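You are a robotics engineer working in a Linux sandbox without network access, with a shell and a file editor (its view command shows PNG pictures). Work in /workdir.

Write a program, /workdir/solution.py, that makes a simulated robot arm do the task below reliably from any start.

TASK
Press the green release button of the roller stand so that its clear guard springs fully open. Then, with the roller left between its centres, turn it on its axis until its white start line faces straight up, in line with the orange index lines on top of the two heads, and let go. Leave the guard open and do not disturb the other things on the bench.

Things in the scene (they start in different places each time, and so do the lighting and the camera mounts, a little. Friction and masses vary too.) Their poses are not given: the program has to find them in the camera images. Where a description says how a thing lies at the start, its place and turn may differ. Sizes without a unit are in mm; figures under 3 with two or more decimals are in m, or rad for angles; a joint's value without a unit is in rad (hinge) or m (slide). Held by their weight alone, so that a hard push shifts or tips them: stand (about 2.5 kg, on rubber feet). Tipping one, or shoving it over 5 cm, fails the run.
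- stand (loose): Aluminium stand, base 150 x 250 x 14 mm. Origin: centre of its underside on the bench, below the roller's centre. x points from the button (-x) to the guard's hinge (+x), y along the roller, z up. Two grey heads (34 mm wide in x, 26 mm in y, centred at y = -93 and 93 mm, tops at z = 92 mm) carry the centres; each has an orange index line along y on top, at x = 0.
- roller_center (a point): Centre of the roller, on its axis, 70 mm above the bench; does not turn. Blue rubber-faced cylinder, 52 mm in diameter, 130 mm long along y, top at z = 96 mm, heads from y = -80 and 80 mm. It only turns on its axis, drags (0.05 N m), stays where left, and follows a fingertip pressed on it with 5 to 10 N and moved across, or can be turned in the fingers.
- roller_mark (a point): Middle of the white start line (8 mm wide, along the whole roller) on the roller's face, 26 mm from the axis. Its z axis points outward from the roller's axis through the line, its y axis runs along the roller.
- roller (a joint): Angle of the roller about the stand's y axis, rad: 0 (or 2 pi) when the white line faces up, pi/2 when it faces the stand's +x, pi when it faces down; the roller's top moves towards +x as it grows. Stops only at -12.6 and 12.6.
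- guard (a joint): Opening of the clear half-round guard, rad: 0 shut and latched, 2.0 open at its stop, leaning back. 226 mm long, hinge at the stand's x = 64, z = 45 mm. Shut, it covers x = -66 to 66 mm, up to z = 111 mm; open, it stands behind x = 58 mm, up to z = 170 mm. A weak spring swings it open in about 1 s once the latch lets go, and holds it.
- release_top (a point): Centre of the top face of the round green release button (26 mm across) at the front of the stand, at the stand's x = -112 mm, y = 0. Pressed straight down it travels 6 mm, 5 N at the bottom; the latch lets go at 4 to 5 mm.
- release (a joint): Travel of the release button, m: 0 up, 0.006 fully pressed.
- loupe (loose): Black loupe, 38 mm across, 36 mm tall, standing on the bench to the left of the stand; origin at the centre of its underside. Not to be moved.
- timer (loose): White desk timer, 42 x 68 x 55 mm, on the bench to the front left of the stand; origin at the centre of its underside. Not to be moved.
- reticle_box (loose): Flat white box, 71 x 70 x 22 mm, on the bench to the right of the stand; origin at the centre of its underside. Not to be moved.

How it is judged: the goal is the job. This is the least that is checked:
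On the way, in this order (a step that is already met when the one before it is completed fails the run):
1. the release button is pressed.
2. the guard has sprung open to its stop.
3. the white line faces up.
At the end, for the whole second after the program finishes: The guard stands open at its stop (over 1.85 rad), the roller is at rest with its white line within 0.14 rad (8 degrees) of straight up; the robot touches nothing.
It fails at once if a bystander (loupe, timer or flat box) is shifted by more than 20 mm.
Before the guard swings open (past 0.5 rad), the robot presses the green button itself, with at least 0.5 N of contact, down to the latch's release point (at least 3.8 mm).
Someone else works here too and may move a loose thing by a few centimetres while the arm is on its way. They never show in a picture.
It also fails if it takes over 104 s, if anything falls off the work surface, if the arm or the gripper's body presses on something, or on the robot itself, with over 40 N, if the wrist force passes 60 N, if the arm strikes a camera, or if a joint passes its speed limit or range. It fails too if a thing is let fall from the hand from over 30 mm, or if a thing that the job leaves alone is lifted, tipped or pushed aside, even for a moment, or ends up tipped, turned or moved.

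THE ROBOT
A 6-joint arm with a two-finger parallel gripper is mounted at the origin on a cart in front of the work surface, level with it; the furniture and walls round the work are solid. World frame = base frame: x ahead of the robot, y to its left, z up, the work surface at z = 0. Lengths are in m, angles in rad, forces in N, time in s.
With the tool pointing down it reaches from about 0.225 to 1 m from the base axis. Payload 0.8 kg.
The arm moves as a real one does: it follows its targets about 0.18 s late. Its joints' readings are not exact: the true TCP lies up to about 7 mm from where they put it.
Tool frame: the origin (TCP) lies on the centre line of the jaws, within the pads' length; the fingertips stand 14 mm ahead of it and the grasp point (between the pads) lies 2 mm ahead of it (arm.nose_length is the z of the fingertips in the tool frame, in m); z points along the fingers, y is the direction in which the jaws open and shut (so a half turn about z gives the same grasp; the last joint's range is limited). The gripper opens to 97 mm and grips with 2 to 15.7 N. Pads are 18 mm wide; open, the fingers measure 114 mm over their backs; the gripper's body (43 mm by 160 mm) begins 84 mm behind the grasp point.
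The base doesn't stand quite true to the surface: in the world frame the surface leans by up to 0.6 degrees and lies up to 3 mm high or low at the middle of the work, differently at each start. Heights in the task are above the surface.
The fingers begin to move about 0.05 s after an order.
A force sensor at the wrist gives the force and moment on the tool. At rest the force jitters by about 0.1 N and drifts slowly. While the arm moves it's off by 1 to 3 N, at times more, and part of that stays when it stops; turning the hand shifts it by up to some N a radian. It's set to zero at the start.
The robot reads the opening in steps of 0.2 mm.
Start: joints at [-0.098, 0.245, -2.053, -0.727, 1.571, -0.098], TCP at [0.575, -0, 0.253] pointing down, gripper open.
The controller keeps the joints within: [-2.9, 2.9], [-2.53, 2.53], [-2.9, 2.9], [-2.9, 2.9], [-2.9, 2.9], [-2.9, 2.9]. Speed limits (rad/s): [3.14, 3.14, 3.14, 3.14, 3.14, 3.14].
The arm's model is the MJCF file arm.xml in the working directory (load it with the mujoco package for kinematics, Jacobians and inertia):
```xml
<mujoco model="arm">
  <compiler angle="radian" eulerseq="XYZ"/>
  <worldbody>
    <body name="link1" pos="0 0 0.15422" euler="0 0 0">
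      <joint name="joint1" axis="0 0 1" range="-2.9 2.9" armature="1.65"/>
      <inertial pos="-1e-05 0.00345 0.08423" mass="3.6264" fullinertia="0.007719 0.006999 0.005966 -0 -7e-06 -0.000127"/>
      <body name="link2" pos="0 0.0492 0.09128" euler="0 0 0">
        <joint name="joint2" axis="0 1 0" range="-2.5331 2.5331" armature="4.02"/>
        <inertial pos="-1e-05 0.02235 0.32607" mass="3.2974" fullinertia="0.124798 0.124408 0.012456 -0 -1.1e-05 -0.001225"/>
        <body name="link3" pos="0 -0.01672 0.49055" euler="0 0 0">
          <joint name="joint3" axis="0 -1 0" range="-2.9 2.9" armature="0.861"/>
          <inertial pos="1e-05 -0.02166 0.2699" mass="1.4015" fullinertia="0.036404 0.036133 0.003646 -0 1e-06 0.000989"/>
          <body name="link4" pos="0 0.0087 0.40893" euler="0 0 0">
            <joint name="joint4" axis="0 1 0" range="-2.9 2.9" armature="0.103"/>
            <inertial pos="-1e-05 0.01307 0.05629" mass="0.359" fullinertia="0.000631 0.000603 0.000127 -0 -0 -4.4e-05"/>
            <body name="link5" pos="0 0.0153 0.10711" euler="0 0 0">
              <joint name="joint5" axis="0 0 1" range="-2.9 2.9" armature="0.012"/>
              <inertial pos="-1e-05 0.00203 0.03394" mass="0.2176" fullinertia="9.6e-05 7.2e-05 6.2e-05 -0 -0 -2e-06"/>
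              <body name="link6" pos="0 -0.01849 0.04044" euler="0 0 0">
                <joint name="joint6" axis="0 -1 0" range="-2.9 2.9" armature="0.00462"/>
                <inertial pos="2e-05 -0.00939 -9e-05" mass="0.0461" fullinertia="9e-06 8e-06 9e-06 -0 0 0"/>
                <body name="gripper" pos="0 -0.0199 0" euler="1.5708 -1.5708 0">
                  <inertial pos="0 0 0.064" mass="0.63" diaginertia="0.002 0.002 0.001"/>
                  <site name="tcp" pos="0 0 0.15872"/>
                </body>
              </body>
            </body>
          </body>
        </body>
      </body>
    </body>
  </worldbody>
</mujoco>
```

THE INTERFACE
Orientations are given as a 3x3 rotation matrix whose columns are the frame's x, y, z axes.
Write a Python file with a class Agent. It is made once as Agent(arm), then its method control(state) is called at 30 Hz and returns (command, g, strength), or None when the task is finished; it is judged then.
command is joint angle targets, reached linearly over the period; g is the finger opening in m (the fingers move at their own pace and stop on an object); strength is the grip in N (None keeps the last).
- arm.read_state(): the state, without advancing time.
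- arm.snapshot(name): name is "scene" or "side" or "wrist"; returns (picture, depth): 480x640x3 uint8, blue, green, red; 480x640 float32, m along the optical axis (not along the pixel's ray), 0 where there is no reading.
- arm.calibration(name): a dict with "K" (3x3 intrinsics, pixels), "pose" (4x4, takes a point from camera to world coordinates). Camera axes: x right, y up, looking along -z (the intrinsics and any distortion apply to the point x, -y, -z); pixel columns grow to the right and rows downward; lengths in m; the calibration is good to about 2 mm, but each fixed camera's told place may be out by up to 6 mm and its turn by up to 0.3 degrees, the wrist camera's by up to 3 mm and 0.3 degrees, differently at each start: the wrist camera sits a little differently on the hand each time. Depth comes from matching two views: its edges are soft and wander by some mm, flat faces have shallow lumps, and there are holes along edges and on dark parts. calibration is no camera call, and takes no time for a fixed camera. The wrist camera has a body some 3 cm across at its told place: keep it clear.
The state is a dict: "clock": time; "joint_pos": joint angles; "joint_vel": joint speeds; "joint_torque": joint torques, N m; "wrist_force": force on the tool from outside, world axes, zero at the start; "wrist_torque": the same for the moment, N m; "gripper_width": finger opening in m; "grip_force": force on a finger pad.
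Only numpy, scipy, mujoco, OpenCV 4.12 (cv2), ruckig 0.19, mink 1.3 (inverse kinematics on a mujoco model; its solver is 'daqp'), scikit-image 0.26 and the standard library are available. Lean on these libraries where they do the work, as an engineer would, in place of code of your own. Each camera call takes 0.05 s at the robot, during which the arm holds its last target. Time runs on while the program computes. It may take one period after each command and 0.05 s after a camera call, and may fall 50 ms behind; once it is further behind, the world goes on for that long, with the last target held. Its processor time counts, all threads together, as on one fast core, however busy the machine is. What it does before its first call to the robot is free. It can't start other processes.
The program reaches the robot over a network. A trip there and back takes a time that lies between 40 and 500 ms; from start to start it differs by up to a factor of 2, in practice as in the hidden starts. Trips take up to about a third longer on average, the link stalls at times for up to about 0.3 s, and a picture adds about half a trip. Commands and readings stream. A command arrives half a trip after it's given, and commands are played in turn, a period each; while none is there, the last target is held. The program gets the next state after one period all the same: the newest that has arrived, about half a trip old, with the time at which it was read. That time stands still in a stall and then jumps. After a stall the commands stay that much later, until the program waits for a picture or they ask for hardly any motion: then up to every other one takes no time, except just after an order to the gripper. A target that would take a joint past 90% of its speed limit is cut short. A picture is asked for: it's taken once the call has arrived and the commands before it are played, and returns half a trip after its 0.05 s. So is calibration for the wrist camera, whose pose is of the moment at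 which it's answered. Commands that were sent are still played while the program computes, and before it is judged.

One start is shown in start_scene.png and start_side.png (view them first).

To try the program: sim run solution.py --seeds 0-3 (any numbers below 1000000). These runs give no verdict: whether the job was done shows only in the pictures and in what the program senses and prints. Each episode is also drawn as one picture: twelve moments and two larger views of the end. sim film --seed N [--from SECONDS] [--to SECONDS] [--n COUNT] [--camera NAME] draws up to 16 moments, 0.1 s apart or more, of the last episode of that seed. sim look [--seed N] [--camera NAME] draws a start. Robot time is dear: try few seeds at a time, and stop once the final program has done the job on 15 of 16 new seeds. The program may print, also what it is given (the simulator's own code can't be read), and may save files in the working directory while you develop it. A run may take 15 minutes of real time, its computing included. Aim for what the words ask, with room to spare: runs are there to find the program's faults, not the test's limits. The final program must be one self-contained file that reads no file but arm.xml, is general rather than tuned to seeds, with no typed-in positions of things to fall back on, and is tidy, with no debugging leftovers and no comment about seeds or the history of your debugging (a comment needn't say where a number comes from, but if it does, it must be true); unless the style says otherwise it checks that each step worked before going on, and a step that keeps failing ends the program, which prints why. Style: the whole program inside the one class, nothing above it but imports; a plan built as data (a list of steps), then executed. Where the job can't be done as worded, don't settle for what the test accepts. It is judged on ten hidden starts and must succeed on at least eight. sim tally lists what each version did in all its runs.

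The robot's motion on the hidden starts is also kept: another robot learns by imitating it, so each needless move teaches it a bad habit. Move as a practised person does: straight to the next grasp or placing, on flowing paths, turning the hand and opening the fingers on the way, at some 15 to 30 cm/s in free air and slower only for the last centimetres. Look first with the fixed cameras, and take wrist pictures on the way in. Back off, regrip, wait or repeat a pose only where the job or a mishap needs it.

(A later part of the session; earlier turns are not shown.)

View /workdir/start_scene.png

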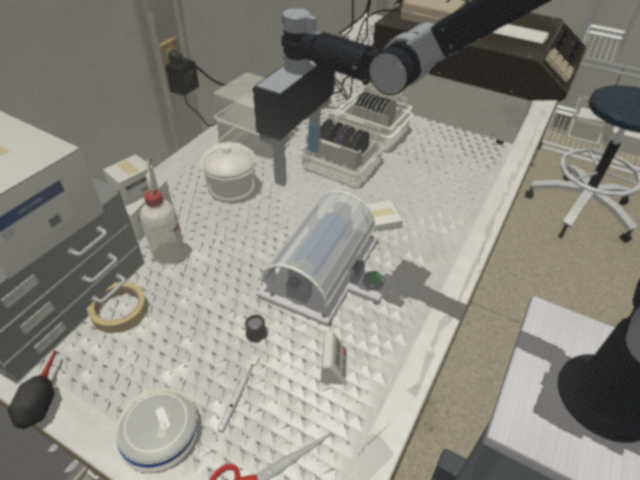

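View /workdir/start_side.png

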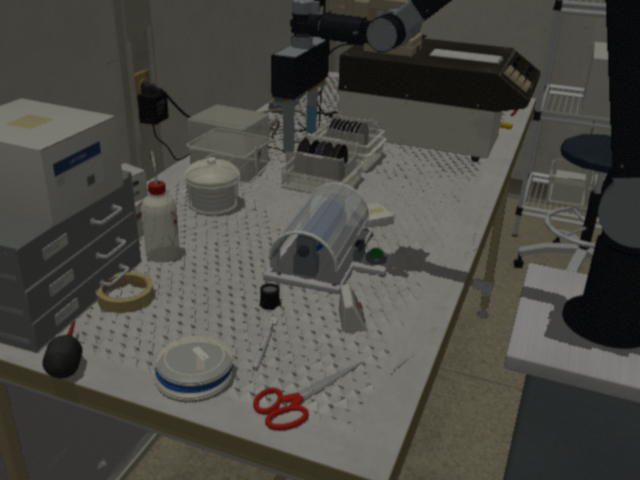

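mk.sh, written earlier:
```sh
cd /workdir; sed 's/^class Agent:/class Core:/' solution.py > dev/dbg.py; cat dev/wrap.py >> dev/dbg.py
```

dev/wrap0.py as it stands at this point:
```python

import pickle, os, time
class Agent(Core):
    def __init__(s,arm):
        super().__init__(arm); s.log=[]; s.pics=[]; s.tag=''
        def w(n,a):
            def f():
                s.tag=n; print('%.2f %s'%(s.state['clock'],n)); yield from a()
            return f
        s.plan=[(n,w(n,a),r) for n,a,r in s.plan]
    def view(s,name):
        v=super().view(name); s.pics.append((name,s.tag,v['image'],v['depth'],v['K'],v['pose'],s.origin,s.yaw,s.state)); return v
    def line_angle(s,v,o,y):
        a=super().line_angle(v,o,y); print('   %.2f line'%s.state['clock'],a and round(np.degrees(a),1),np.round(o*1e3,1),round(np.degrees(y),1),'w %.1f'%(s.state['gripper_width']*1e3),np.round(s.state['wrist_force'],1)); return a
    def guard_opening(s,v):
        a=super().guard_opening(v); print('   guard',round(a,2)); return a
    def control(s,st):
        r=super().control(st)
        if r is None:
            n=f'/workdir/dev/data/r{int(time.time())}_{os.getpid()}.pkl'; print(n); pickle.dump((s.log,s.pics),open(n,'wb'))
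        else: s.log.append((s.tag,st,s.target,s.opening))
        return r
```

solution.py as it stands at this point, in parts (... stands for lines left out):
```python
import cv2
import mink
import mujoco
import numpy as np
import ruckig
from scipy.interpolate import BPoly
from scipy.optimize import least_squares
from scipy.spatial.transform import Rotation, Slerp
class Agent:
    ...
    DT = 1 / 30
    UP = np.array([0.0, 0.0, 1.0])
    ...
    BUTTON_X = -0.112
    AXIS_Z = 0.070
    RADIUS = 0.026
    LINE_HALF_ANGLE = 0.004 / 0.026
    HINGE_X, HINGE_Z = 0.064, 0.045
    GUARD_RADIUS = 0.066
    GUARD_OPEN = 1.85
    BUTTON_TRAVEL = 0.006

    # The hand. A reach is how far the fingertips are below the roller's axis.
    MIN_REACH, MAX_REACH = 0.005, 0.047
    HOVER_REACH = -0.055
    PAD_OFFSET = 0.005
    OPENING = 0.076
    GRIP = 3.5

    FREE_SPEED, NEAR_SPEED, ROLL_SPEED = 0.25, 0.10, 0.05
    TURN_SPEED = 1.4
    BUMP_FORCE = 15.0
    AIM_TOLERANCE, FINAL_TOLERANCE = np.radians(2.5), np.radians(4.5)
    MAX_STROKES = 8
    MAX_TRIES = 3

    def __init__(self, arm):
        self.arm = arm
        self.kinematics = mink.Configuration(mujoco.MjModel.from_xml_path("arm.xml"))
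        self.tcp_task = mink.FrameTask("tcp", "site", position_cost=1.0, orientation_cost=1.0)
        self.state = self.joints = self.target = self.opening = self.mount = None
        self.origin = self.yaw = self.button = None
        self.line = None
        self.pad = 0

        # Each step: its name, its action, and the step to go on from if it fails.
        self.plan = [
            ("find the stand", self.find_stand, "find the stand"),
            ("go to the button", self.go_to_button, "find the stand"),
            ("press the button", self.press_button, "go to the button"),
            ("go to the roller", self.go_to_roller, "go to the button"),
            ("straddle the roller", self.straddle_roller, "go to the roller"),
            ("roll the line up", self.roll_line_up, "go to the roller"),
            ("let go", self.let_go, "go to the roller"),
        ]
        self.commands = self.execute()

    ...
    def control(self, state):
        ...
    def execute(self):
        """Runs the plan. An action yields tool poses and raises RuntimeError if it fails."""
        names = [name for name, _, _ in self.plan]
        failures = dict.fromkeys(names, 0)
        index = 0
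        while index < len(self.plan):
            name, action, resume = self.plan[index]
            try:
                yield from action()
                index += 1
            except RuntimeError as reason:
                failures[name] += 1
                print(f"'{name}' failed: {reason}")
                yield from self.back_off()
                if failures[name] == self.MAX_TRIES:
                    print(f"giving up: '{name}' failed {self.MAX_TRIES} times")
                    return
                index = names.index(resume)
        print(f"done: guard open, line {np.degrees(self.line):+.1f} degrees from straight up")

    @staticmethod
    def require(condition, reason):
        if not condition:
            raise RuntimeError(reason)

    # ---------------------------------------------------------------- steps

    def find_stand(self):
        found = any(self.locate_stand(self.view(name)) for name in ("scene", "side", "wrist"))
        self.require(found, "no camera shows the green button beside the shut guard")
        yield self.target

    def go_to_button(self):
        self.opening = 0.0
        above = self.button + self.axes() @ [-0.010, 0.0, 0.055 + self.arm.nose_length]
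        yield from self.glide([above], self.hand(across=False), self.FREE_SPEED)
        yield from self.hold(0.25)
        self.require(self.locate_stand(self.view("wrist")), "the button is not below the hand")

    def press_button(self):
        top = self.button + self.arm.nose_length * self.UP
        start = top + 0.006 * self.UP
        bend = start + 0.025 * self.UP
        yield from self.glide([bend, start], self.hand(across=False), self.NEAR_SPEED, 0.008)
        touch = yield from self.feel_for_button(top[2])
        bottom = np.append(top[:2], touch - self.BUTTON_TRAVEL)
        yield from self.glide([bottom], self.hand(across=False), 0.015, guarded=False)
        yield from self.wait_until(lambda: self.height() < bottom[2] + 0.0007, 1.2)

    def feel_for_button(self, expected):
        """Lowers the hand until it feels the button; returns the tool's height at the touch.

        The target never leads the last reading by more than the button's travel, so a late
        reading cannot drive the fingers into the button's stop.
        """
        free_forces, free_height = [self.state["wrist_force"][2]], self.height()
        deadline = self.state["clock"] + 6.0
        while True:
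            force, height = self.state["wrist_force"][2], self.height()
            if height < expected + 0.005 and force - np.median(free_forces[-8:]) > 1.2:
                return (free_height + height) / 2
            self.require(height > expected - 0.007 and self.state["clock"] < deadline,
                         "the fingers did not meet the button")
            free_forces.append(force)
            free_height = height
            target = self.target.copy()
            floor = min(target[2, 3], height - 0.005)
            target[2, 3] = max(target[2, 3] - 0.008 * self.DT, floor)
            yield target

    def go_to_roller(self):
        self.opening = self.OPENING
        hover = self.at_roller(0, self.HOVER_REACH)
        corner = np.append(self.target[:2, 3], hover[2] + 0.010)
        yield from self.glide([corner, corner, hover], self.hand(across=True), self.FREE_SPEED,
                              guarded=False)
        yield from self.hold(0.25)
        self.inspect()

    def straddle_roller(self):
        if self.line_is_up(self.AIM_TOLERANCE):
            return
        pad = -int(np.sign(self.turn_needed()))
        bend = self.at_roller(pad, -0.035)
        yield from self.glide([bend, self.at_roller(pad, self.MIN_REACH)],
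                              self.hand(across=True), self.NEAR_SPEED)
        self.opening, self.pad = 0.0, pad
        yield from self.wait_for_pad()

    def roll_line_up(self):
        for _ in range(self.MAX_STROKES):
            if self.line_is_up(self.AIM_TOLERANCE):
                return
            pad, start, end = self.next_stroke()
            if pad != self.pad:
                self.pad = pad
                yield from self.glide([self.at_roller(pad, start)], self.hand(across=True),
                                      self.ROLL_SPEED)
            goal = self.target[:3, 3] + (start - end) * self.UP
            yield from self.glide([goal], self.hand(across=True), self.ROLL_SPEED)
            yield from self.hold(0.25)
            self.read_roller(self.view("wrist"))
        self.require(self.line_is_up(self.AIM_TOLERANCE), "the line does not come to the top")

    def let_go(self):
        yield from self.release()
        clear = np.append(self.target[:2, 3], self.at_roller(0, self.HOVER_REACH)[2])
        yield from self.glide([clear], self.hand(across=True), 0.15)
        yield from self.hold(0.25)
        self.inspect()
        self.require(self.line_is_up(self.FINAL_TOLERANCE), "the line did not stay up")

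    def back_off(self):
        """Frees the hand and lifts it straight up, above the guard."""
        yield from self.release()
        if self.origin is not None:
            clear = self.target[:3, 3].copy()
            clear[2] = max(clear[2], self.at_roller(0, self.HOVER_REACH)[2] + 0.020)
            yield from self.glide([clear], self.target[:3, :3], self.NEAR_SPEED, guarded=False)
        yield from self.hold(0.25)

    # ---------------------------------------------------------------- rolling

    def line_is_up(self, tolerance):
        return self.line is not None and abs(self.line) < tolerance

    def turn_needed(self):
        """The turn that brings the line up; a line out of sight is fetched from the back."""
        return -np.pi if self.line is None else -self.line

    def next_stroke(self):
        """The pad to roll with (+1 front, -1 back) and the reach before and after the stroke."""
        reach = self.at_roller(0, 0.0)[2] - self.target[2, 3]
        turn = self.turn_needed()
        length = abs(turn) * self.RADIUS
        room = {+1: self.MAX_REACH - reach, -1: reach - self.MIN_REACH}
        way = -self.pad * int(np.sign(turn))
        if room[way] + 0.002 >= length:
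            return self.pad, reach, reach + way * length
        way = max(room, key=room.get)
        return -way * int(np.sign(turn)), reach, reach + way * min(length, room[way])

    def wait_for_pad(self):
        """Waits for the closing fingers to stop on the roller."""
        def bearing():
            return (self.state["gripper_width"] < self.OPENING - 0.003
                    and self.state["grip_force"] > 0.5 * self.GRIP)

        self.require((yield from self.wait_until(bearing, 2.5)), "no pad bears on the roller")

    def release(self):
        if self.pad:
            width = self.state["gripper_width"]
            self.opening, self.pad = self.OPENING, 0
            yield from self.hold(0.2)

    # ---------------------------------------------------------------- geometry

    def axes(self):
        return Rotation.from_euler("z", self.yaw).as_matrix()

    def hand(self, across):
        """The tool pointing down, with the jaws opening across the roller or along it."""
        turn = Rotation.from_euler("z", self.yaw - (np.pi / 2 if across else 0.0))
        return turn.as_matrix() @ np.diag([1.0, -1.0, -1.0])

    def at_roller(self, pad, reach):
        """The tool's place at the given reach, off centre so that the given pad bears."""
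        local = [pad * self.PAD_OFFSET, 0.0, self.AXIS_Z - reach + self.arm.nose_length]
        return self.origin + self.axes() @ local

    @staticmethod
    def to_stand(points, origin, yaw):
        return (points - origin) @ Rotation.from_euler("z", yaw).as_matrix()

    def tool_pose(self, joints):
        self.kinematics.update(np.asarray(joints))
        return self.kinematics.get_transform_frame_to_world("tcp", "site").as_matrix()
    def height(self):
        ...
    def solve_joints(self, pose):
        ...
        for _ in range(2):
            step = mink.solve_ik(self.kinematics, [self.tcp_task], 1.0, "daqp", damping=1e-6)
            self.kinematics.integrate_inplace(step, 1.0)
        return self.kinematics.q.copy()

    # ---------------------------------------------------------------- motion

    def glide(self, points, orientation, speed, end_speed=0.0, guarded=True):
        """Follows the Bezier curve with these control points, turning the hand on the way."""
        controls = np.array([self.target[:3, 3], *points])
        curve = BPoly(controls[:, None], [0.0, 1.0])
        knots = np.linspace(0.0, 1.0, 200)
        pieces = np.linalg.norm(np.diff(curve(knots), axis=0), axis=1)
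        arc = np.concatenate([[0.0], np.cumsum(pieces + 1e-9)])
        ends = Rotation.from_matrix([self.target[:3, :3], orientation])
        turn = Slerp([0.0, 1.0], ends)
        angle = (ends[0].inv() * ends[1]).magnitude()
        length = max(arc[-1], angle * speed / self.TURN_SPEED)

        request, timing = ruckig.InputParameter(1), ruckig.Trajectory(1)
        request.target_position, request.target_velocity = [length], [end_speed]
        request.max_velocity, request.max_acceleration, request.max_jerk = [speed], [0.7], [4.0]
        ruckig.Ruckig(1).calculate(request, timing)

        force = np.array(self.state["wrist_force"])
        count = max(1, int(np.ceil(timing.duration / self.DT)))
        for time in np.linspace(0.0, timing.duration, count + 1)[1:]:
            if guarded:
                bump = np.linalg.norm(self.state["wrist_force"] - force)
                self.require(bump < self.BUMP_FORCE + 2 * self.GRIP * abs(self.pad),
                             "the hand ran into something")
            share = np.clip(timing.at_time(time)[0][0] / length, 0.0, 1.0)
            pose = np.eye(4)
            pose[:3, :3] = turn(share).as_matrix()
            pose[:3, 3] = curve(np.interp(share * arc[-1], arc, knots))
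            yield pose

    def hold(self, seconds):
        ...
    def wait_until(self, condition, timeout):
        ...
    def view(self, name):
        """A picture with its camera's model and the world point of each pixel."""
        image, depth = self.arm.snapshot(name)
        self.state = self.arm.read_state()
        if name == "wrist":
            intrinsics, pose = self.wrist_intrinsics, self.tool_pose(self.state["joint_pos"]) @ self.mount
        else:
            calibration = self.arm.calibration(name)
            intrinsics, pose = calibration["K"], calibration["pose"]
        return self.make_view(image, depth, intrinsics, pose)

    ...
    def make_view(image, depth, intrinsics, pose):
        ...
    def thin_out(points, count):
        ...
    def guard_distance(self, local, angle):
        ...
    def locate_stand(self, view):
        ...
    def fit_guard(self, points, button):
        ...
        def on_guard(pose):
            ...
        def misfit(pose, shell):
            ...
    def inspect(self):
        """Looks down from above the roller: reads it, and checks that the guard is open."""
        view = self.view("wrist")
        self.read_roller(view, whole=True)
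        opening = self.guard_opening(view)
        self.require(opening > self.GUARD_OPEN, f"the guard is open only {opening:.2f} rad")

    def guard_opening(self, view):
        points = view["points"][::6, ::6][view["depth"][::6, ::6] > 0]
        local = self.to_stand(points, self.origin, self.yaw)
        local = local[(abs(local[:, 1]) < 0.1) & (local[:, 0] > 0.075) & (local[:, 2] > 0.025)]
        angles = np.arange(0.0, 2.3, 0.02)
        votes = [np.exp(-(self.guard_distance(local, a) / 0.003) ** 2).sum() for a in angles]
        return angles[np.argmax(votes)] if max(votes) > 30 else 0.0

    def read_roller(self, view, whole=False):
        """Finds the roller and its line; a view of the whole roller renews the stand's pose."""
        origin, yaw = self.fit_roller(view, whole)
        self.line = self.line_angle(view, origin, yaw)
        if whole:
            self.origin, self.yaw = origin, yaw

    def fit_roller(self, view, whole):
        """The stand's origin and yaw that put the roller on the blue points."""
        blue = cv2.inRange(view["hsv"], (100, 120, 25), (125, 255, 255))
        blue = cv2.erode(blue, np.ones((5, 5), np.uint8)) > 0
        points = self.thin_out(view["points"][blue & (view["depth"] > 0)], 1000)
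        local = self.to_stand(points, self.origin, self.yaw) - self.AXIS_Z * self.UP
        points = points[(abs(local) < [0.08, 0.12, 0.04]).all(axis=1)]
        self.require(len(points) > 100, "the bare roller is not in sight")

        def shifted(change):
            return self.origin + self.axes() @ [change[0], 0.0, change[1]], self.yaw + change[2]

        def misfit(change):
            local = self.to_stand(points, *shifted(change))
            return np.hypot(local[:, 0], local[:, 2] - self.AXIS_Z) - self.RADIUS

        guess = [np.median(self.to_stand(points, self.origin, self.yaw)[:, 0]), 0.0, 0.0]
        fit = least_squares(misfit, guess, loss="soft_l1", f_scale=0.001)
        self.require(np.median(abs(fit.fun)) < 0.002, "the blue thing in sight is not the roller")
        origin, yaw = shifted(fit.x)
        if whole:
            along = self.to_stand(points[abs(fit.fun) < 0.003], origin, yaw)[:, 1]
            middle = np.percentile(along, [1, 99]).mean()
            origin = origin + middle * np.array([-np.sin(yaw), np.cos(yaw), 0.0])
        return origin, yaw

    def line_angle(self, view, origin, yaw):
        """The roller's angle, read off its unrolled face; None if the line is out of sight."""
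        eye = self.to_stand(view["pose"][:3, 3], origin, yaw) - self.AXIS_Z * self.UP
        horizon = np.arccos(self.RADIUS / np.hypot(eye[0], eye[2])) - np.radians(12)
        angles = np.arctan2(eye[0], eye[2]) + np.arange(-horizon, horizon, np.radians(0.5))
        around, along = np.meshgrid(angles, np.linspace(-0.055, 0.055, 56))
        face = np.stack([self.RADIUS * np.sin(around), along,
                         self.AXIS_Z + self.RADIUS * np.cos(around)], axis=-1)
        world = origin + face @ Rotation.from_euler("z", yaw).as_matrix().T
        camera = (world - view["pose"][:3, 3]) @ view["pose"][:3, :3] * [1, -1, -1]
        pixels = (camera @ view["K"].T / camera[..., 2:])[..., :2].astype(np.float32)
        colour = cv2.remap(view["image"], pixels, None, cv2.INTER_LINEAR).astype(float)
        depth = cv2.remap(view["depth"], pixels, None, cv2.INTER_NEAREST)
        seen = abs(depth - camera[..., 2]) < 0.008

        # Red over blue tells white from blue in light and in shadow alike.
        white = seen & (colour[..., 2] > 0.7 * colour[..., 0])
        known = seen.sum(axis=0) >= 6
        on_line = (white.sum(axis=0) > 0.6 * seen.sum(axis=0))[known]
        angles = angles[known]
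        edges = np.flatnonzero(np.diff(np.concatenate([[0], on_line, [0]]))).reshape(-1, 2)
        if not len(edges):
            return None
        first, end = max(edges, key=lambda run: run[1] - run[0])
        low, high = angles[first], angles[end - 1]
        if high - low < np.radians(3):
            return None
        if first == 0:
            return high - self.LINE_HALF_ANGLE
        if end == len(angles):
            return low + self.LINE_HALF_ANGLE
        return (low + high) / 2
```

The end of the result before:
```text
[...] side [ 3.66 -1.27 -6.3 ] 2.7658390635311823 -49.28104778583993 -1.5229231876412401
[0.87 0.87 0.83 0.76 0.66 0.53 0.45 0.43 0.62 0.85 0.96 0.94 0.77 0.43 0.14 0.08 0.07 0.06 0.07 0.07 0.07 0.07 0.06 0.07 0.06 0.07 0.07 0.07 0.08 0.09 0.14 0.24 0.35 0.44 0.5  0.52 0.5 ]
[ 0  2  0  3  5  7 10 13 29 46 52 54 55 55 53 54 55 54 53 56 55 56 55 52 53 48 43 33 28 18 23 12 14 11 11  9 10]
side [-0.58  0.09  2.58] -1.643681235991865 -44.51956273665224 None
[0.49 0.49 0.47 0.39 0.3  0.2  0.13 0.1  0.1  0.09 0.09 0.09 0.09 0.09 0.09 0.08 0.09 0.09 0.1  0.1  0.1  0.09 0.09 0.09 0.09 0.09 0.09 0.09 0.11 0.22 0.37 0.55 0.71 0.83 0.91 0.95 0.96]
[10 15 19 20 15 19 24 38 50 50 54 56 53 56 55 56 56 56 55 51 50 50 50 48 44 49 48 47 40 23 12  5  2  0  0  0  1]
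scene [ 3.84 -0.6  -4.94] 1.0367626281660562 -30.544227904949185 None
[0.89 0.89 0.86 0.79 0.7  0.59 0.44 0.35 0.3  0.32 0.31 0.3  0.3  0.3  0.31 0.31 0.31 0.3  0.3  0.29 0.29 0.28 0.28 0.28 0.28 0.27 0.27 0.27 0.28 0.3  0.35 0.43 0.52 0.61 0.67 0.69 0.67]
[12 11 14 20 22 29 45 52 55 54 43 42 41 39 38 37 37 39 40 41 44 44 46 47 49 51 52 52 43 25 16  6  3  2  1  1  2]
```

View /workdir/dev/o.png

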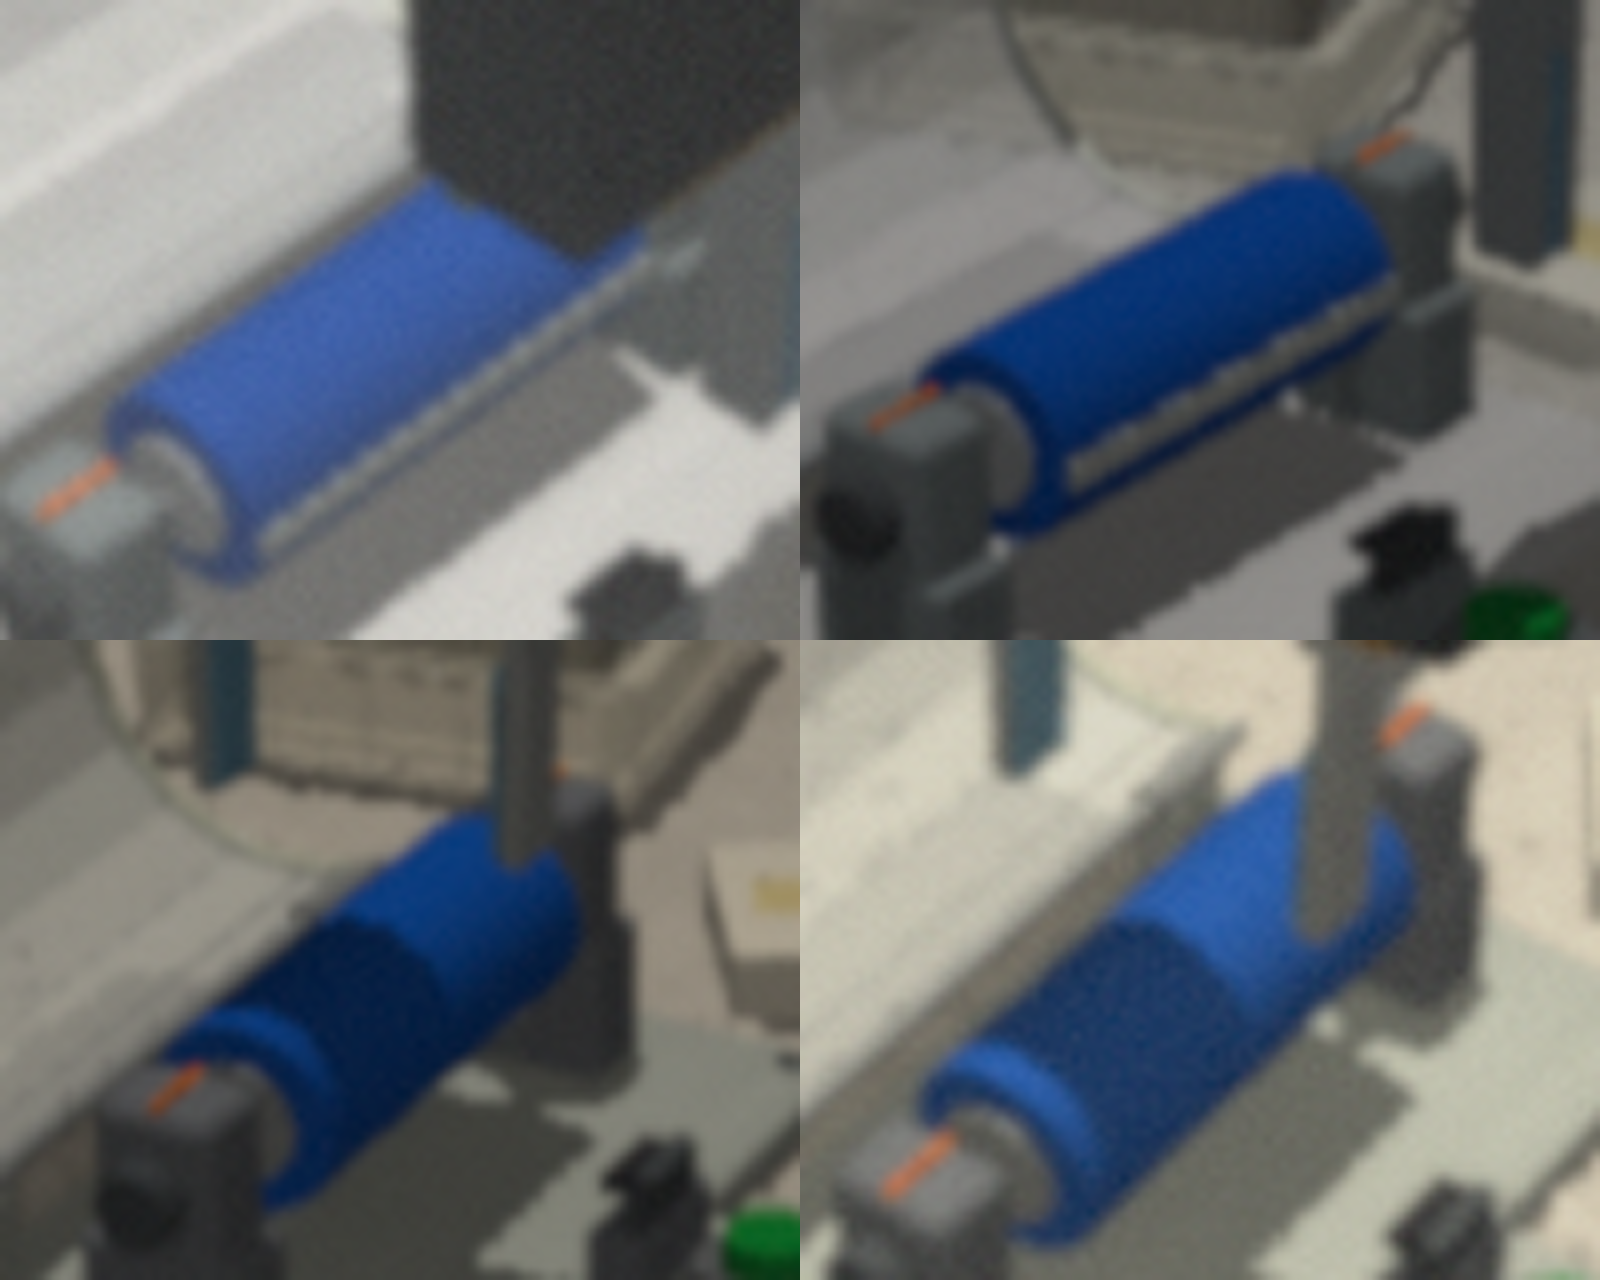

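```bash
cd /workdir; python - <<'E'
import re
s=open('solution.py').read()
def between(a,b,new):
    global s
    i=s.index(a);j=s.index(b,i);s=s[:i]+new+s[j:]
def rep(a,b):
    global s
    assert s.count(a)==1,a
    s=s.replace(a,b)
between('    # The hand. A reach','    def __init__','''    # The hand. A reach is how far the fingertips are below the roller's axis; an offset is
    # how far the hand is off the axis, towards the hinge.
    MIN_REACH, MAX_REACH, HOVER_REACH = 0.005, 0.047, -0.055
    PAD_OFFSET, ENTRY_OFFSET, HOVER_OFFSET = 0.005, 0.007, 0.012
    ENTRY_OPENING = 0.084
    GRIP = 3.0

    FREE_SPEED, NEAR_SPEED, ROLL_SPEED, FEEL_SPEED = 0.25, 0.12, 0.06, 0.012
    TURN_SPEED = 1.4
    SETTLE_TIME = 0.3
    BUMP_FORCE = 20.0
    AIM_TOLERANCE, FINAL_TOLERANCE = np.radians(3.0), np.radians(4.5)
    MAX_STROKES = 9
    MAX_TRIES = 3

''')
rep('''        self.state = self.joints = self.target = self.opening = self.mount = None
        self.origin = self.yaw = self.button = None
        self.line = None
        self.pad = 0
''','''        self.state = self.joints = self.target = self.opening = None
        self.mount = self.wrist_intrinsics = None
        self.origin = self.yaw = self.button = None
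        self.line = None  # the roller's angle, or None while the line is out of sight
        self.sense = -1  # the way to turn; a hidden line is fetched from the back
        self.pad = 0  # the pad that bears on the roller: +1 front, -1 back, 0 none
''')
between('    def go_to_button','    # ---------------------------------------------------------------- geometry','''    def go_to_button(self):
        self.opening = 0.0
        above = self.button + self.axes() @ [-0.010, 0.0, 0.055 + self.arm.nose_length]
        yield from self.glide([above], self.hand(across=False), self.FREE_SPEED)
        yield from self.hold(self.SETTLE_TIME)
        self.require(self.locate_stand(self.view("wrist")), "the button is not below the hand")

    def press_button(self):
        hand = self.hand(across=False)
        top = self.button + self.arm.nose_length * self.UP
        yield from self.glide([top + 0.030 * self.UP, top + 0.006 * self.UP], hand,
                              self.NEAR_SPEED, end_speed=self.FEEL_SPEED)
        touch = yield from self.feel_for_button(top[2])
        bottom = np.append(top[:2], touch - self.BUTTON_TRAVEL)
        yield from self.glide([bottom], hand, self.FEEL_SPEED, guarded=False)
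        pressed = yield from self.wait_until(lambda: self.height() < bottom[2] + 0.001, 2.0)
        self.require(pressed, "the button does not go down")

        # The touch shows how far the wrist camera misjudges heights.
        self.mount[2, 3] -= touch - top[2]
        self.origin[2] += touch - top[2]

    def go_to_roller(self):
        hover = self.at_roller(self.HOVER_OFFSET, self.HOVER_REACH)
        corner = np.append(self.target[:2, 3], hover[2] + 0.010)
        yield from self.glide([corner, corner, hover], self.hand(across=True), self.FREE_SPEED,
                              opening=self.ENTRY_OPENING, guarded=False)
        yield from self.hold(self.SETTLE_TIME)
        self.inspect()
        if self.line is None:
            self.look_for_line_in_front()

    def straddle_roller(self):
        if self.line_is_up(self.AIM_TOLERANCE):
            return
        offset = -self.sense * self.ENTRY_OFFSET
        path = [self.at_roller(offset, -0.045), self.at_roller(offset, self.MIN_REACH)]
        yield from self.glide(path, self.hand(across=True), self.NEAR_SPEED)
        yield from self.hold(0.1)
        self.opening, self.pad = 0.0, -self.sense
        bears = yield from self.wait_until(self.pad_bears, 2.5)
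        self.require(bears, "no pad bears on the roller")

    def roll_line_up(self):
        hand = self.hand(across=True)
        for _ in range(self.MAX_STROKES):
            if self.line_is_up(self.AIM_TOLERANCE):
                return
            self.require(self.pad_bears(), "the pad has left the roller")
            self.centre_by_feel()
            for self.pad, reach in self.next_stroke():
                place = self.at_roller(self.pad * self.PAD_OFFSET, reach)
                yield from self.glide([place], hand, self.ROLL_SPEED)
            yield from self.hold(self.SETTLE_TIME)
            view = self.view("wrist")
            self.note_line(self.line_angle(view, *self.fit_roller(view)))
        self.require(self.line_is_up(self.AIM_TOLERANCE), "the line does not come to the top")

    def let_go(self):
        yield from self.lift_clear()
        self.inspect()
        self.require(self.line_is_up(self.FINAL_TOLERANCE), "the line did not stay up")

    def lift_clear(self):
        """Lets go of the roller and lifts the hand straight up, above stand and guard."""
        if self.pad:
            self.opening, self.pad = max(self.state["gripper_width"], 0.062) + 0.007, 0
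            yield from self.hold(0.1)
        if self.origin is not None:
            clear = self.target[:3, 3].copy()
            clear[2] = max(clear[2], self.at_roller(0.0, self.HOVER_REACH)[2])
            yield from self.glide([clear], self.target[:3, :3], self.FREE_SPEED, guarded=False)
        yield from self.hold(self.SETTLE_TIME)

    # ---------------------------------------------------------------- touch

    def feel_for_button(self, expected):
        """Lowers the hand until it feels the button; returns the tool's height at the touch.

        Below the expected height the target leads the last reading by less than the button's
        travel, so a late reading cannot drive the fingers into the button's stop.
        """
        rest_force, free_height = self.state["wrist_force"][2], self.height()
        deadline = self.state["clock"] + 6.0
        while True:
            height, force = self.height(), self.state["wrist_force"][2] - rest_force
            if self.state["grip_force"] > 0.4 or force > 4.0:
                touch = max((free_height + height) / 2, height)
                self.require(touch < expected + 0.007, "the fingers met something too high up")
                return touch
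            self.require(height > expected - 0.007 and self.state["clock"] < deadline,
                         "the fingers did not meet the button")
            free_height = height
            floor = min(self.target[2, 3], height - 0.005, expected - 0.001)
            target = self.target.copy()
            target[2, 3] = max(target[2, 3] - self.FEEL_SPEED * self.DT, floor)
            yield target

    def pad_bears(self):
        return (2 * self.RADIUS - 0.004 < self.state["gripper_width"] < self.ENTRY_OPENING - 0.002
                and self.state["grip_force"] > 0.5 * self.GRIP)

    def centre_by_feel(self):
        """Corrects the stand's place across the roller from where the bearing pad stands."""
        tool = self.to_stand(self.tool_pose(self.state["joint_pos"])[:3, 3], self.origin, self.yaw)
        felt_offset = self.pad * (self.state["gripper_width"] / 2 - self.RADIUS)
        self.origin = self.origin + (tool[0] - felt_offset) * self.axes()[:, 0]

    # ---------------------------------------------------------------- rolling

    def note_line(self, angle):
        self.line = angle
        if angle is not None:
            self.sense = -1 if angle > 0 else 1

    def line_is_up(self, tolerance):
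        return self.line is not None and abs(self.line) < tolerance

    def next_stroke(self):
        """The (pad, reach) places that the hand passes before it looks again.

        The front pad going down, like the back pad going up, turns the roller's top to the
        front. A stroke that cannot finish the turn ends with the change to the other pad.
        """
        reach = self.at_roller(0.0, 0.0)[2] - self.height()
        length = np.inf if self.line is None else abs(self.line) * self.RADIUS
        down = -self.pad * self.sense
        room = self.MAX_REACH - reach if down > 0 else reach - self.MIN_REACH
        if length < room + 0.002:
            return [(self.pad, reach + down * length)]
        end = reach + down * np.clip(length / 2 + 0.004, 0.0, max(room, 0.0))
        return [(self.pad, end), (-self.pad, end)]

''')
rep('yield from self.back_off()','yield from self.lift_clear()')
between('    def at_roller','    @staticmethod\n    def to_stand','''    def at_roller(self, offset, reach):
        """The tool's place over the middle of the roller at this offset and reach."""
        local = [offset, 0.0, self.AXIS_Z - reach + self.arm.nose_length]
        return self.origin + self.axes() @ local

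''')
rep('''end_speed=0.0, guarded=True):
        """Follows the Bezier curve with these control points, turning the hand on the way."""''','''end_speed=0.0, opening=None, guarded=True):
        """Follows a Bezier curve, turning the hand and opening the fingers on the way."""''')
rep('''                self.require(bump < self.BUMP_FORCE + 2 * self.GRIP * abs(self.pad),
                             "the hand ran into something")
''','''                self.require(bump < self.BUMP_FORCE, "the hand ran into something")
''')
rep('''            pose = np.eye(4)
''','''            if opening is not None and share > 0.3:
                self.opening = opening
            pose = np.eye(4)
''')
rep('''            intrinsics, pose = self.wrist_intrinsics, self.tool_pose(self.state["joint_pos"]) @ self.mount
''','''            intrinsics = self.wrist_intrinsics
            pose = self.tool_pose(self.state["joint_pos"]) @ self.mount
''')
rep('''        self.read_roller(view, whole=True)
''','''        self.origin, self.yaw = self.fit_roller(view, whole=True)
        self.note_line(self.line_angle(view, self.origin, self.yaw))
''')
between('    def read_roller','        blue = cv2.inRange','''    def look_for_line_in_front(self):
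        """The side camera sees further round the roller's front than the wrist camera does."""
        view = self.view("side")
        try:
            self.note_line(self.line_angle(view, *self.fit_roller(view), rim=np.radians(30)))
        except RuntimeError:
            print("the side camera does not show the roller; turning it to find the line")

    def fit_roller(self, view, whole=False):
        """The stand's origin and yaw that put the roller on the blue points.

        Its place along the roller is renewed only if the whole roller is in sight.
        """
''')
rep('''def line_angle(self, view, origin, yaw):
        """The roller's angle, read off its unrolled face; None if the line is out of sight."""''','''def line_angle(self, view, origin, yaw, rim=np.radians(11)):
        """The roller's angle, read off its unrolled face; None if the line is out of sight.

        The rim next to the roller's outline, where the background blurs in, is left out.
        """''')
rep(' - np.radians(12)\n',' - rim\n')
rep('np.median(abs(fit.fun)) < 0.002','np.median(abs(fit.fun)) < 0.003')
open('solution.py','w').write(s)
w=open('dev/wrap0.py').read()
w=w.replace('def line_angle(s,v,o,y):','def line_angle(s,v,o,y,**k):').replace('line_angle(v,o,y);','line_angle(v,o,y,**k);').replace("np.round(s.state['wrist_force'],1))","np.round(s.state['wrist_force'],1),'err',np.round((s.tool_pose(s.state['joint_pos'])-s.target)[:3,3]*1e3,1),'reach %.1f'%((s.at_roller(0,0)[2]-s.height())*1e3))")
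w+='''    def locate_stand(s,v):
        r=super().locate_stand(v); print('   stand',r,r and np.round(s.origin*1e3,1),r and round(np.degrees(s.yaw),1)); return r
    def feel_for_button(s,e):
        t=yield from super().feel_for_button(e); print('   touch %.1f'%((t-e)*1e3)); return t
'''
open('dev/wrap.py','w').write(w)
E
sh dev/mk.sh; sim run dev/dbg.py --seeds 2-5
```

```text
seed 2: ran (43.53 s)
  peaks (forces smoothed over 0.04 s; joint_speed as a share of its limit): {'wrist_N': 6.47, 'joint_speed': 0.44}
  printed:
    0.00 find the stand
       stand False False False
       stand True [551.6 -88.2  -7.8] -17.1
    1.23 go to the button
       stand True [534.7 -90.6  -4.4] -16.6
    3.43 press the button
       touch 1.4
    5.71 go to the roller
       8.22 line -64.4 [538.2 -92.1  -2.1] -16.7 w 84.0 [-0.6 -0.3  0.1] err [-0.7  0.2 -0.2] reach -53.8
       guard 1.96
    8.22 straddle the roller
    9.80 roll the line up
       11.43 line -5.7 [537.5 -91.9  -2.3] -16.6 w 56.8 [ 5.8 -0.8  2.3] err [ 2.5 -0.6  2.1] reach 31.6
       12.42 line -4.6 [537.5 -91.9  -2.2] -16.6 w 56.8 [ 5.9 -0.9  2.1] err [ 2.6 -0.7  2.1] reach 32.0
       13.32 line -4.6 [537.5 -91.9  -2.2] -16.5 w 56.8 [ 5.9 -1.   2.1] err [ 2.5 -0.6  2. ] reach 32.0
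       14.27 line -4.6 [537.5 -91.9  -2.2] -16.6 w 56.8 [ 5.9 -0.9  2.1] err [ 2.5 -0.7  2.1] reach 32.0
       15.17 line -4.6 [537.5 -91.9  -2.2] -16.6 w 56.8 [ 5.9 -0.9  2.1] err [ 2.5 -0.7  2.1] reach 32.0
       16.07 line -4.6 [537.4 -91.9  -2.2] -16.5 w 56.8 [ 5.9 -0.9  2.2] err [ 2.5 -0.7  2. ] reach 32.0
       17.09 line -4.6 [537.5 -91.9  -2.2] -16.6 w 56.8 [ 5.9 -0.9  2.1] err [ 2.6 -0.6  2.1] reach 32.0
       18.00 line -4.6 [537.5 -91.9  -2.2] -16.7 w 56.8 [ 5.9 -0.9  2.1] err [ 2.5 -0.6  2.1] reach 32.0
       18.92 line -4.6 [537.5 -91.9  -2.2] -16.5 w 56.8 [ 5.9 -0.9  2.2] err [ 2.5 -0.7  2.1] reach 32.0
    'roll the line up' failed: the line does not come to the top
    20.24 go to the roller
       21.73 line -23.4 [537.  -92.1  -2.9] -16.5 w 84.0 [-0.4 -0.3  0.1] err [-0.1 -0.2  0.1] reach -56.0
       guard 1.96
    21.73 straddle the roller
    23.29 roll the line up
       24.54 line -2.8 [537.3 -92.2  -2.4] -16.5 w 61.5 [ 5.7 -1.6  2.3] err [ 0.3 -0.3  1.2] reach 13.4
    24.54 let go
       26.30 line -8.5 [536.9 -92.4  -2.2] -16.6 w 69.0 [-0.5 -0.5 -0.2] err [-0.5 -0.1 -0.8] reach -53.5
       guard 1.96
    'let go' failed: the line did not stay up
    26.81 go to the roller
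       28.26 line -8.7 [536.9 -92.3  -3. ] -16.6 w 84.0 [-0.3 -0.2  0. ] err [0.  0.4 0.2] reach -56.0
       guard 1.96
    28.26 straddle the roller
    29.86 roll the line up
       31.04 line -3.1 [537.2 -92.4  -2.5] -16.6 w 62.5 [ 5.1 -1.9  1.9] err [-0.2  0.1  1. ] reach 6.9
       32.03 line -2.1 [537.1 -92.4  -2.4] -16.5 w 62.5 [ 5.2 -1.6  1.9] err [-0.2  0.1  1. ] reach 7.3
    32.03 let go
       33.84 line -6.2 [537.1 -92.1  -2.2] -16.5 w 69.5 [-0.8 -0.3 -0. ] err [-0.2  0.1 -0.5] reach -53.7
       guard 1.96
    'let go' failed: the line did not stay up
    34.35 go to the roller
       35.80 line -6.7 [536.9 -92.3  -3.1] -16.6 w 84.0 [-0.2 -0.2 -0. ] err [-0.   0.1  0.2] reach -56.2
       guard 1.96
    35.80 straddle the roller
    37.43 roll the line up
       38.62 line -3.0 [537.1 -92.3  -2.7] -16.6 w 62.8 [ 5.3 -1.9  2.1] err [-0.4  0.1  0.8] reach 6.4
       39.66 line -1.2 [537.2 -92.3  -2.4] -16.5 w 62.8 [ 5.1 -2.   1.9] err [-0.4  0.1  0.8] reach 6.9
    39.66 let go
       41.38 line -5.7 [537.  -92.2  -2.3] -16.5 w 69.8 [-0.6 -0.5 -0.3] err [-0.3  0.1 -0.6] reach -53.5
       guard 1.96
    'let go' failed: the line did not stay up
    giving up: 'let go' failed 3 times
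    /workdir/dev/data/r1799215128_1300.pkl
seed 3: ran (26.71 s, 0.05 s of it while the program computed)
  peaks (forces smoothed over 0.04 s; joint_speed as a share of its limit): {'wrist_N': 6.97, 'joint_speed': 0.49}
  printed:
    0.00 find the stand
       stand True [ 527.5 -119.1   -1.2] 3.4
    0.54 go to the button
       stand True [ 519.9 -120.4   -5.3] 3.7
    2.88 press the button
       touch 1.0
    5.15 go to the roller
       7.52 line None [ 521.9 -126.    -2.9] 3.0 w 84.0 [-0.  -0.6 -1. ] err [-1.   0.3 -0.3] reach -53.2
       guard 1.94
       7.94 line None [ 524.8 -125.9    2.5] 4.3 w 84.0 [-0.2 -0.6 -0.5] err [-0.1 -0.  -0. ] reach -53.5
    7.94 straddle the roller
    9.36 roll the line up
       11.50 line 29.1 [ 520.7 -126.1   -2.6] 3.3 w 55.6 [5.9 0.5 0.7] err [ 3.1  0.2 -0.2] reach 47.2
       12.72 line 5.6 [ 520.7 -126.1   -2.7] 3.3 w 57.7 [ 5.9 -0.4 -2.5] err [ 1.9  0.2 -2.9] reach 36.8
       13.62 line 5.4 [ 520.7 -126.1   -2.7] 3.3 w 57.7 [ 5.9 -0.5 -2.5] err [ 2.2  0.2 -2.5] reach 36.8
       14.42 line 5.4 [ 520.7 -126.1   -2.8] 3.2 w 57.7 [ 5.8 -0.4 -2.4] err [ 2.1  0.2 -2.5] reach 36.8
       15.24 line 5.4 [ 520.7 -126.1   -2.8] 3.3 w 57.7 [ 5.8 -0.4 -2.4] err [ 2.2  0.2 -2.5] reach 36.8
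       16.02 line 5.6 [ 520.7 -126.1   -2.8] 3.3 w 57.7 [ 5.8 -0.5 -2.5] err [ 2.2  0.2 -2.5] reach 36.9
       16.85 line 5.4 [ 520.7 -126.1   -2.8] 3.2 w 57.7 [ 5.9 -0.4 -2.5] err [ 2.1  0.2 -2.6] reach 36.8
       17.67 line 5.4 [ 520.7 -126.1   -2.8] 3.2 w 57.7 [ 5.9 -0.4 -2.4] err [ 2.2  0.2 -2.4] reach 36.8
       18.49 line 5.7 [ 520.7 -126.1   -2.7] 3.2 w 57.7 [ 5.9 -0.5 -2.4] err [ 2.2  0.2 -2.5] reach 36.8
    'roll the line up' failed: the line does not come to the top
    19.83 go to the roller
       21.15 line 5.4 [ 520.5 -125.3   -4. ] 3.4 w 84.0 [ 0.  -0.5 -0.4] err [-0.1 -0.1  0.2] reach -56.2
       guard 1.94
    21.15 straddle the roller
    22.57 roll the line up
       23.61 line -0.9 [ 520.5 -125.3   -3. ] 3.2 w 58.6 [-5.5 -3.5  1.4] err [-1.6  0.7 -0.5] reach 7.5
    23.61 let go
       25.24 line -1.0 [ 520.7 -125.8   -3.1] 3.2 w 69.0 [ 0.   0.1 -0.5] err [-0.2  0.2 -0.6] reach -53.5
       guard 1.94
    done: guard open, line -1.0 degrees from straight up
    /workdir/dev/data/r1799215103_1304.pkl
seed 4: stopped at 49.73 s: the program stopped with an error, or used up its computing time (49.73 s)
  peaks (forces smoothed over 0.04 s; joint_speed as a share of its limit): {'wrist_N': 6.83, 'joint_speed': 0.42}
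  printed:
    Traceback (most recent call last):
      File "/workdir/dev/dbg.py", line 515, in control
        n=f'/workdir/dev/data/r{int(time.time())}_{os.getpid()}.pkl'; print(n); pickle.dump((s.log,s.pics),open(n,'wb'))
                                                                                ~~~~~~~~~~~^^^^^^^^^^^^^^^^^^^^^^^^^^^^^
    OSError: [Errno 27] File too large
    0.00 find the stand
       stand True [614.6  16.6   4.9] -17.0
    0.90 go to the button
       stand True [611.   12.8  -3.8] -17.3
    3.15 press the button
       touch 3.5
    5.67 go to the roller
       8.21 line -63.9 [611.2  10.5   0.9] -16.8 w 84.0 [ 0.9  1.6 -0.2] err [0.  0.1 0.1] reach -53.9
       guard 1.96
    8.21 straddle the roller
    9.92 roll the line up
       11.58 line -5.3 [611.2  10.5   1.4] -16.5 w 58.1 [ 5.4 -2.5  2.3] err [ 1.6 -0.7  1.8] reach 31.6
       12.78 line -4.2 [611.2  10.5   1.5] -16.6 w 58.0 [ 5.6 -2.5  2.4] err [ 1.9 -0.8  2. ] reach 32.1
       13.81 line -4.2 [611.2  10.5   1.5] -16.6 w 58.0 [ 5.5 -2.5  2.3] err [ 1.8 -0.8  1.9] reach 32.1
       14.86 line -4.2 [611.2  10.5   1.5] -16.6 w 58.0 [ 5.6 -2.5  2.4] err [ 1.9 -0.8  1.9] reach 32.1
       15.88 line -4.2 [611.2  10.5   1.5] -16.5 w 58.0 [ 5.5 -2.6  2.5] err [ 1.9 -0.8  1.9] reach 32.1
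       16.92 line -4.2 [611.2  10.5   1.5] -16.5 w 58.0 [ 5.6 -2.5  2.4] err [ 1.9 -0.8  1.9] reach 32.1
       17.89 line -4.2 [611.2  10.5   1.5] -16.7 w 58.0 [ 5.6 -2.5  2.4] err [ 1.8 -0.8  1.9] reach 32.1
       18.92 line -4.2 [611.2  10.5   1.5] -16.7 w 58.0 [ 5.6 -2.6  2.4] err [ 1.9 -0.9  1.9] reach 32.1
       19.93 line -4.2 [611.2  10.5   1.5] -16.6 w 58.0 [ 5.6 -2.5  2.4] err [ 1.8 -0.8  1.9] reach 32.1
    'roll the line up' failed: the line does not come to the top
    21.28 go to the roller
       22.79 line -17.6 [6.111e+02 9.200e+00 4.000e-01] -16.5 w 84.0 [0.4 1.3 0.1] err [-0.   0.3  0.2] reach -55.7
       guard 1.96
    22.79 straddle the roller
    24.48 roll the line up
       25.85 line -4.1 [610.8   9.2   1.3] -16.5 w 59.2 [ 6.1 -2.   2.1] err [ 1.4 -0.5  1.9] reach 10.4
       26.91 line -4.1 [610.8   9.2   1.3] -16.7 w 59.2 [ 5.9 -1.9  2.1] err [ 1.3 -0.5  1.8] reach 10.5
       28.02 line -4.1 [610.8   9.3   1.3] -16.6 w 59.2 [ 6.1 -1.9  2.2] err [ 1.3 -0.5  1.9] reach 10.5
       29.04 line -4.1 [610.8   9.2   1.3] -16.6 w 59.2 [ 6.  -2.   2.2] err [ 1.3 -0.5  1.8] reach 10.5
       30.09 line -4.1 [610.8   9.3   1.3] -16.6 w 59.2 [ 6. -2.  2.] err [ 1.3 -0.5  1.9] reach 10.5
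       31.12 line -4.1 [610.8   9.3   1.3] -16.6 w 59.2 [ 5.9 -1.9  2.1] err [ 1.3 -0.5  1.9] reach 10.5
       32.12 line -4.1 [610.8   9.3   1.3] -16.6 w 59.2 [ 5.9 -1.9  2. ] err [ 1.3 -0.5  1.8] reach 10.5
       33.12 line -4.1 [610.8   9.3   1.3] -16.6 w 59.2 [ 5.9 -2.   2. ] err [ 1.3 -0.5  1.8] reach 10.5
       34.23 line -4.1 [610.8   9.3   1.3] -16.6 w 59.2 [ 5.9 -1.9  2. ] err [ 1.3 -0.5  1.8] reach 10.5
    'roll the line up' failed: the line does not come to the top
    35.45 go to the roller
       37.06 line -3.9 [6.111e+02 9.200e+00 3.000e-01] -16.6 w 84.0 [ 0.9  1.3 -0.3] err [-0.   0.1  0.2] reach -55.2
       guard 1.96
    37.06 straddle the roller
    38.83 roll the line up
       39.99 line -4.5 [610.8   9.3   1.2] -16.5 w 60.4 [ 6.  -0.9  1.7] err [ 0.8 -0.2  1.5] reach 4.4
       41.11 line -3.4 [610.8   9.3   1.2] -16.6 w 60.2 [ 6.1 -1.2  1.9] err [ 0.8 -0.2  1.5] reach 4.9
       42.13 line -3.4 [610.7   9.3   1.2] -16.5 w 60.2 [ 6.2 -1.2  1.8] err [ 0.8 -0.2  1.5] reach 4.9
       43.23 line -3.4 [610.8   9.3   1.2] -16.6 w 60.2 [ 6.2 -1.2  1.8] err [ 0.9 -0.2  1.6] reach 4.9
       44.23 line -3.4 [610.8   9.3   1.2] -16.7 w 60.2 [ 6.2 -1.1  1.7] err [ 0.9 -0.2  1.5] reach 4.9
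       45.25 line -3.4 [610.8   9.3   1.3] -16.7 w 60.2 [ 6.2 -1.2  1.7] err [ 0.9 -0.2  1.6] reach 4.9
       46.30 line -3.5 [610.8   9.3   1.2] -16.5 w 60.2 [ 6.2 -1.2  1.8] err [ 0.9 -0.2  1.5] reach 4.9
       47.33 line -3.4 [610.8   9.3   1.2] -16.6 w 60.2 [ 6.2 -1.2  1.8] err [ 0.9 -0.2  1.5] reach 4.9
       48.35 line -3.4 [610.8   9.3   1.2] -16.6 w 60.2 [ 6.1 -1.2  1.7] err [ 0.9 -0.2  1.6] reach 4.9
    'roll the line up' failed: the line does not come to the top
    giving up: 'roll the line up' failed 3 times
    /workdir/dev/data/r1799215148_1303.pkl
seed 5: ran (26.2 s)
  peaks (forces smoothed over 0.04 s; joint_speed as a share of its limit): {'wrist_N': 7.06, 'joint_speed': 0.49}
  printed:
    0.00 find the stand
       stand True [538.2 -36.9  -1.3] 8.2
    0.53 go to the button
       stand True [529.3 -38.4  -6.4] 8.3
    2.70 press the button
       touch 3.7
    4.70 go to the roller
       7.13 line None [529.7 -45.1  -1.4] 7.5 w 84.0 [ 0.4 -0.6 -0.2] err [-0.6  0.9 -0.2] reach -53.4
       guard 1.96
       7.52 line None [534.6 -44.5  -2.8] 7.6 w 84.0 [ 0.5 -0.5 -0.3] err [-0.1  0.5 -0.1] reach -53.6
    7.52 straddle the roller
    8.93 roll the line up
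       11.05 line 50.3 [528.5 -45.3  -1.2] 7.9 w 55.6 [6.6 2.5 1.8] err [ 3.   0.6 -0.3] reach 47.3
       12.41 line 5.0 [528.5 -45.3  -1.3] 7.7 w 57.5 [ 6.8  0.6 -2.3] err [ 1.9  0.4 -2.9] reach 27.4
       13.31 line 4.7 [528.5 -45.3  -1.3] 7.8 w 57.5 [ 6.8  0.6 -2.3] err [ 2.2  0.4 -2.2] reach 27.3
       14.14 line 4.7 [528.5 -45.3  -1.3] 7.8 w 57.5 [ 6.8  0.6 -2.3] err [ 2.2  0.4 -2.1] reach 27.3
       14.90 line 4.7 [528.6 -45.3  -1.3] 7.7 w 57.5 [ 6.8  0.6 -2.3] err [ 2.2  0.4 -2.1] reach 27.3
       15.72 line 4.7 [528.6 -45.3  -1.3] 7.7 w 57.5 [ 6.8  0.6 -2.3] err [ 2.2  0.4 -2.1] reach 27.3
       16.50 line 4.6 [528.6 -45.3  -1.3] 7.8 w 57.5 [ 6.8  0.6 -2.3] err [ 2.2  0.4 -2.1] reach 27.3
       17.28 line 4.7 [528.6 -45.3  -1.3] 7.8 w 57.5 [ 6.7  0.6 -2.3] err [ 2.2  0.4 -2.1] reach 27.3
       18.05 line 4.9 [528.5 -45.3  -1.3] 7.8 w 57.5 [ 6.8  0.7 -2.2] err [ 2.2  0.4 -2.1] reach 27.3
    'roll the line up' failed: the line does not come to the top
    19.33 go to the roller
       20.65 line 4.7 [528.1 -44.7  -2.5] 7.7 w 84.0 [ 1.1 -0.9  0. ] err [-0.2 -0.1  0.2] reach -56.3
       guard 1.96
    20.65 straddle the roller
    22.12 roll the line up
       23.16 line -2.3 [528.4 -44.7  -1.4] 7.7 w 58.3 [-4.6 -4.2  1.8] err [-1.9  0.7 -0.6] reach 7.7
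    23.16 let go
       24.78 line -2.5 [528.4 -44.7  -1.4] 7.7 w 69.0 [ 0.8 -0.4 -0.3] err [-0.2  0.1 -0.6] reach -53.3
       guard 1.96
    done: guard open, line -2.5 degrees from straight up
    /workdir/dev/data/r1799215108_1305.pkl
seed 2 drawn, picture: /workdir/pics/film_9_2.png
seed 3 drawn, picture: /workdir/pics/film_9_3.png
seed 4 drawn, picture: /workdir/pics/film_9_4.png
seed 5 drawn, picture: /workdir/pics/film_9_5.png
4 run
```

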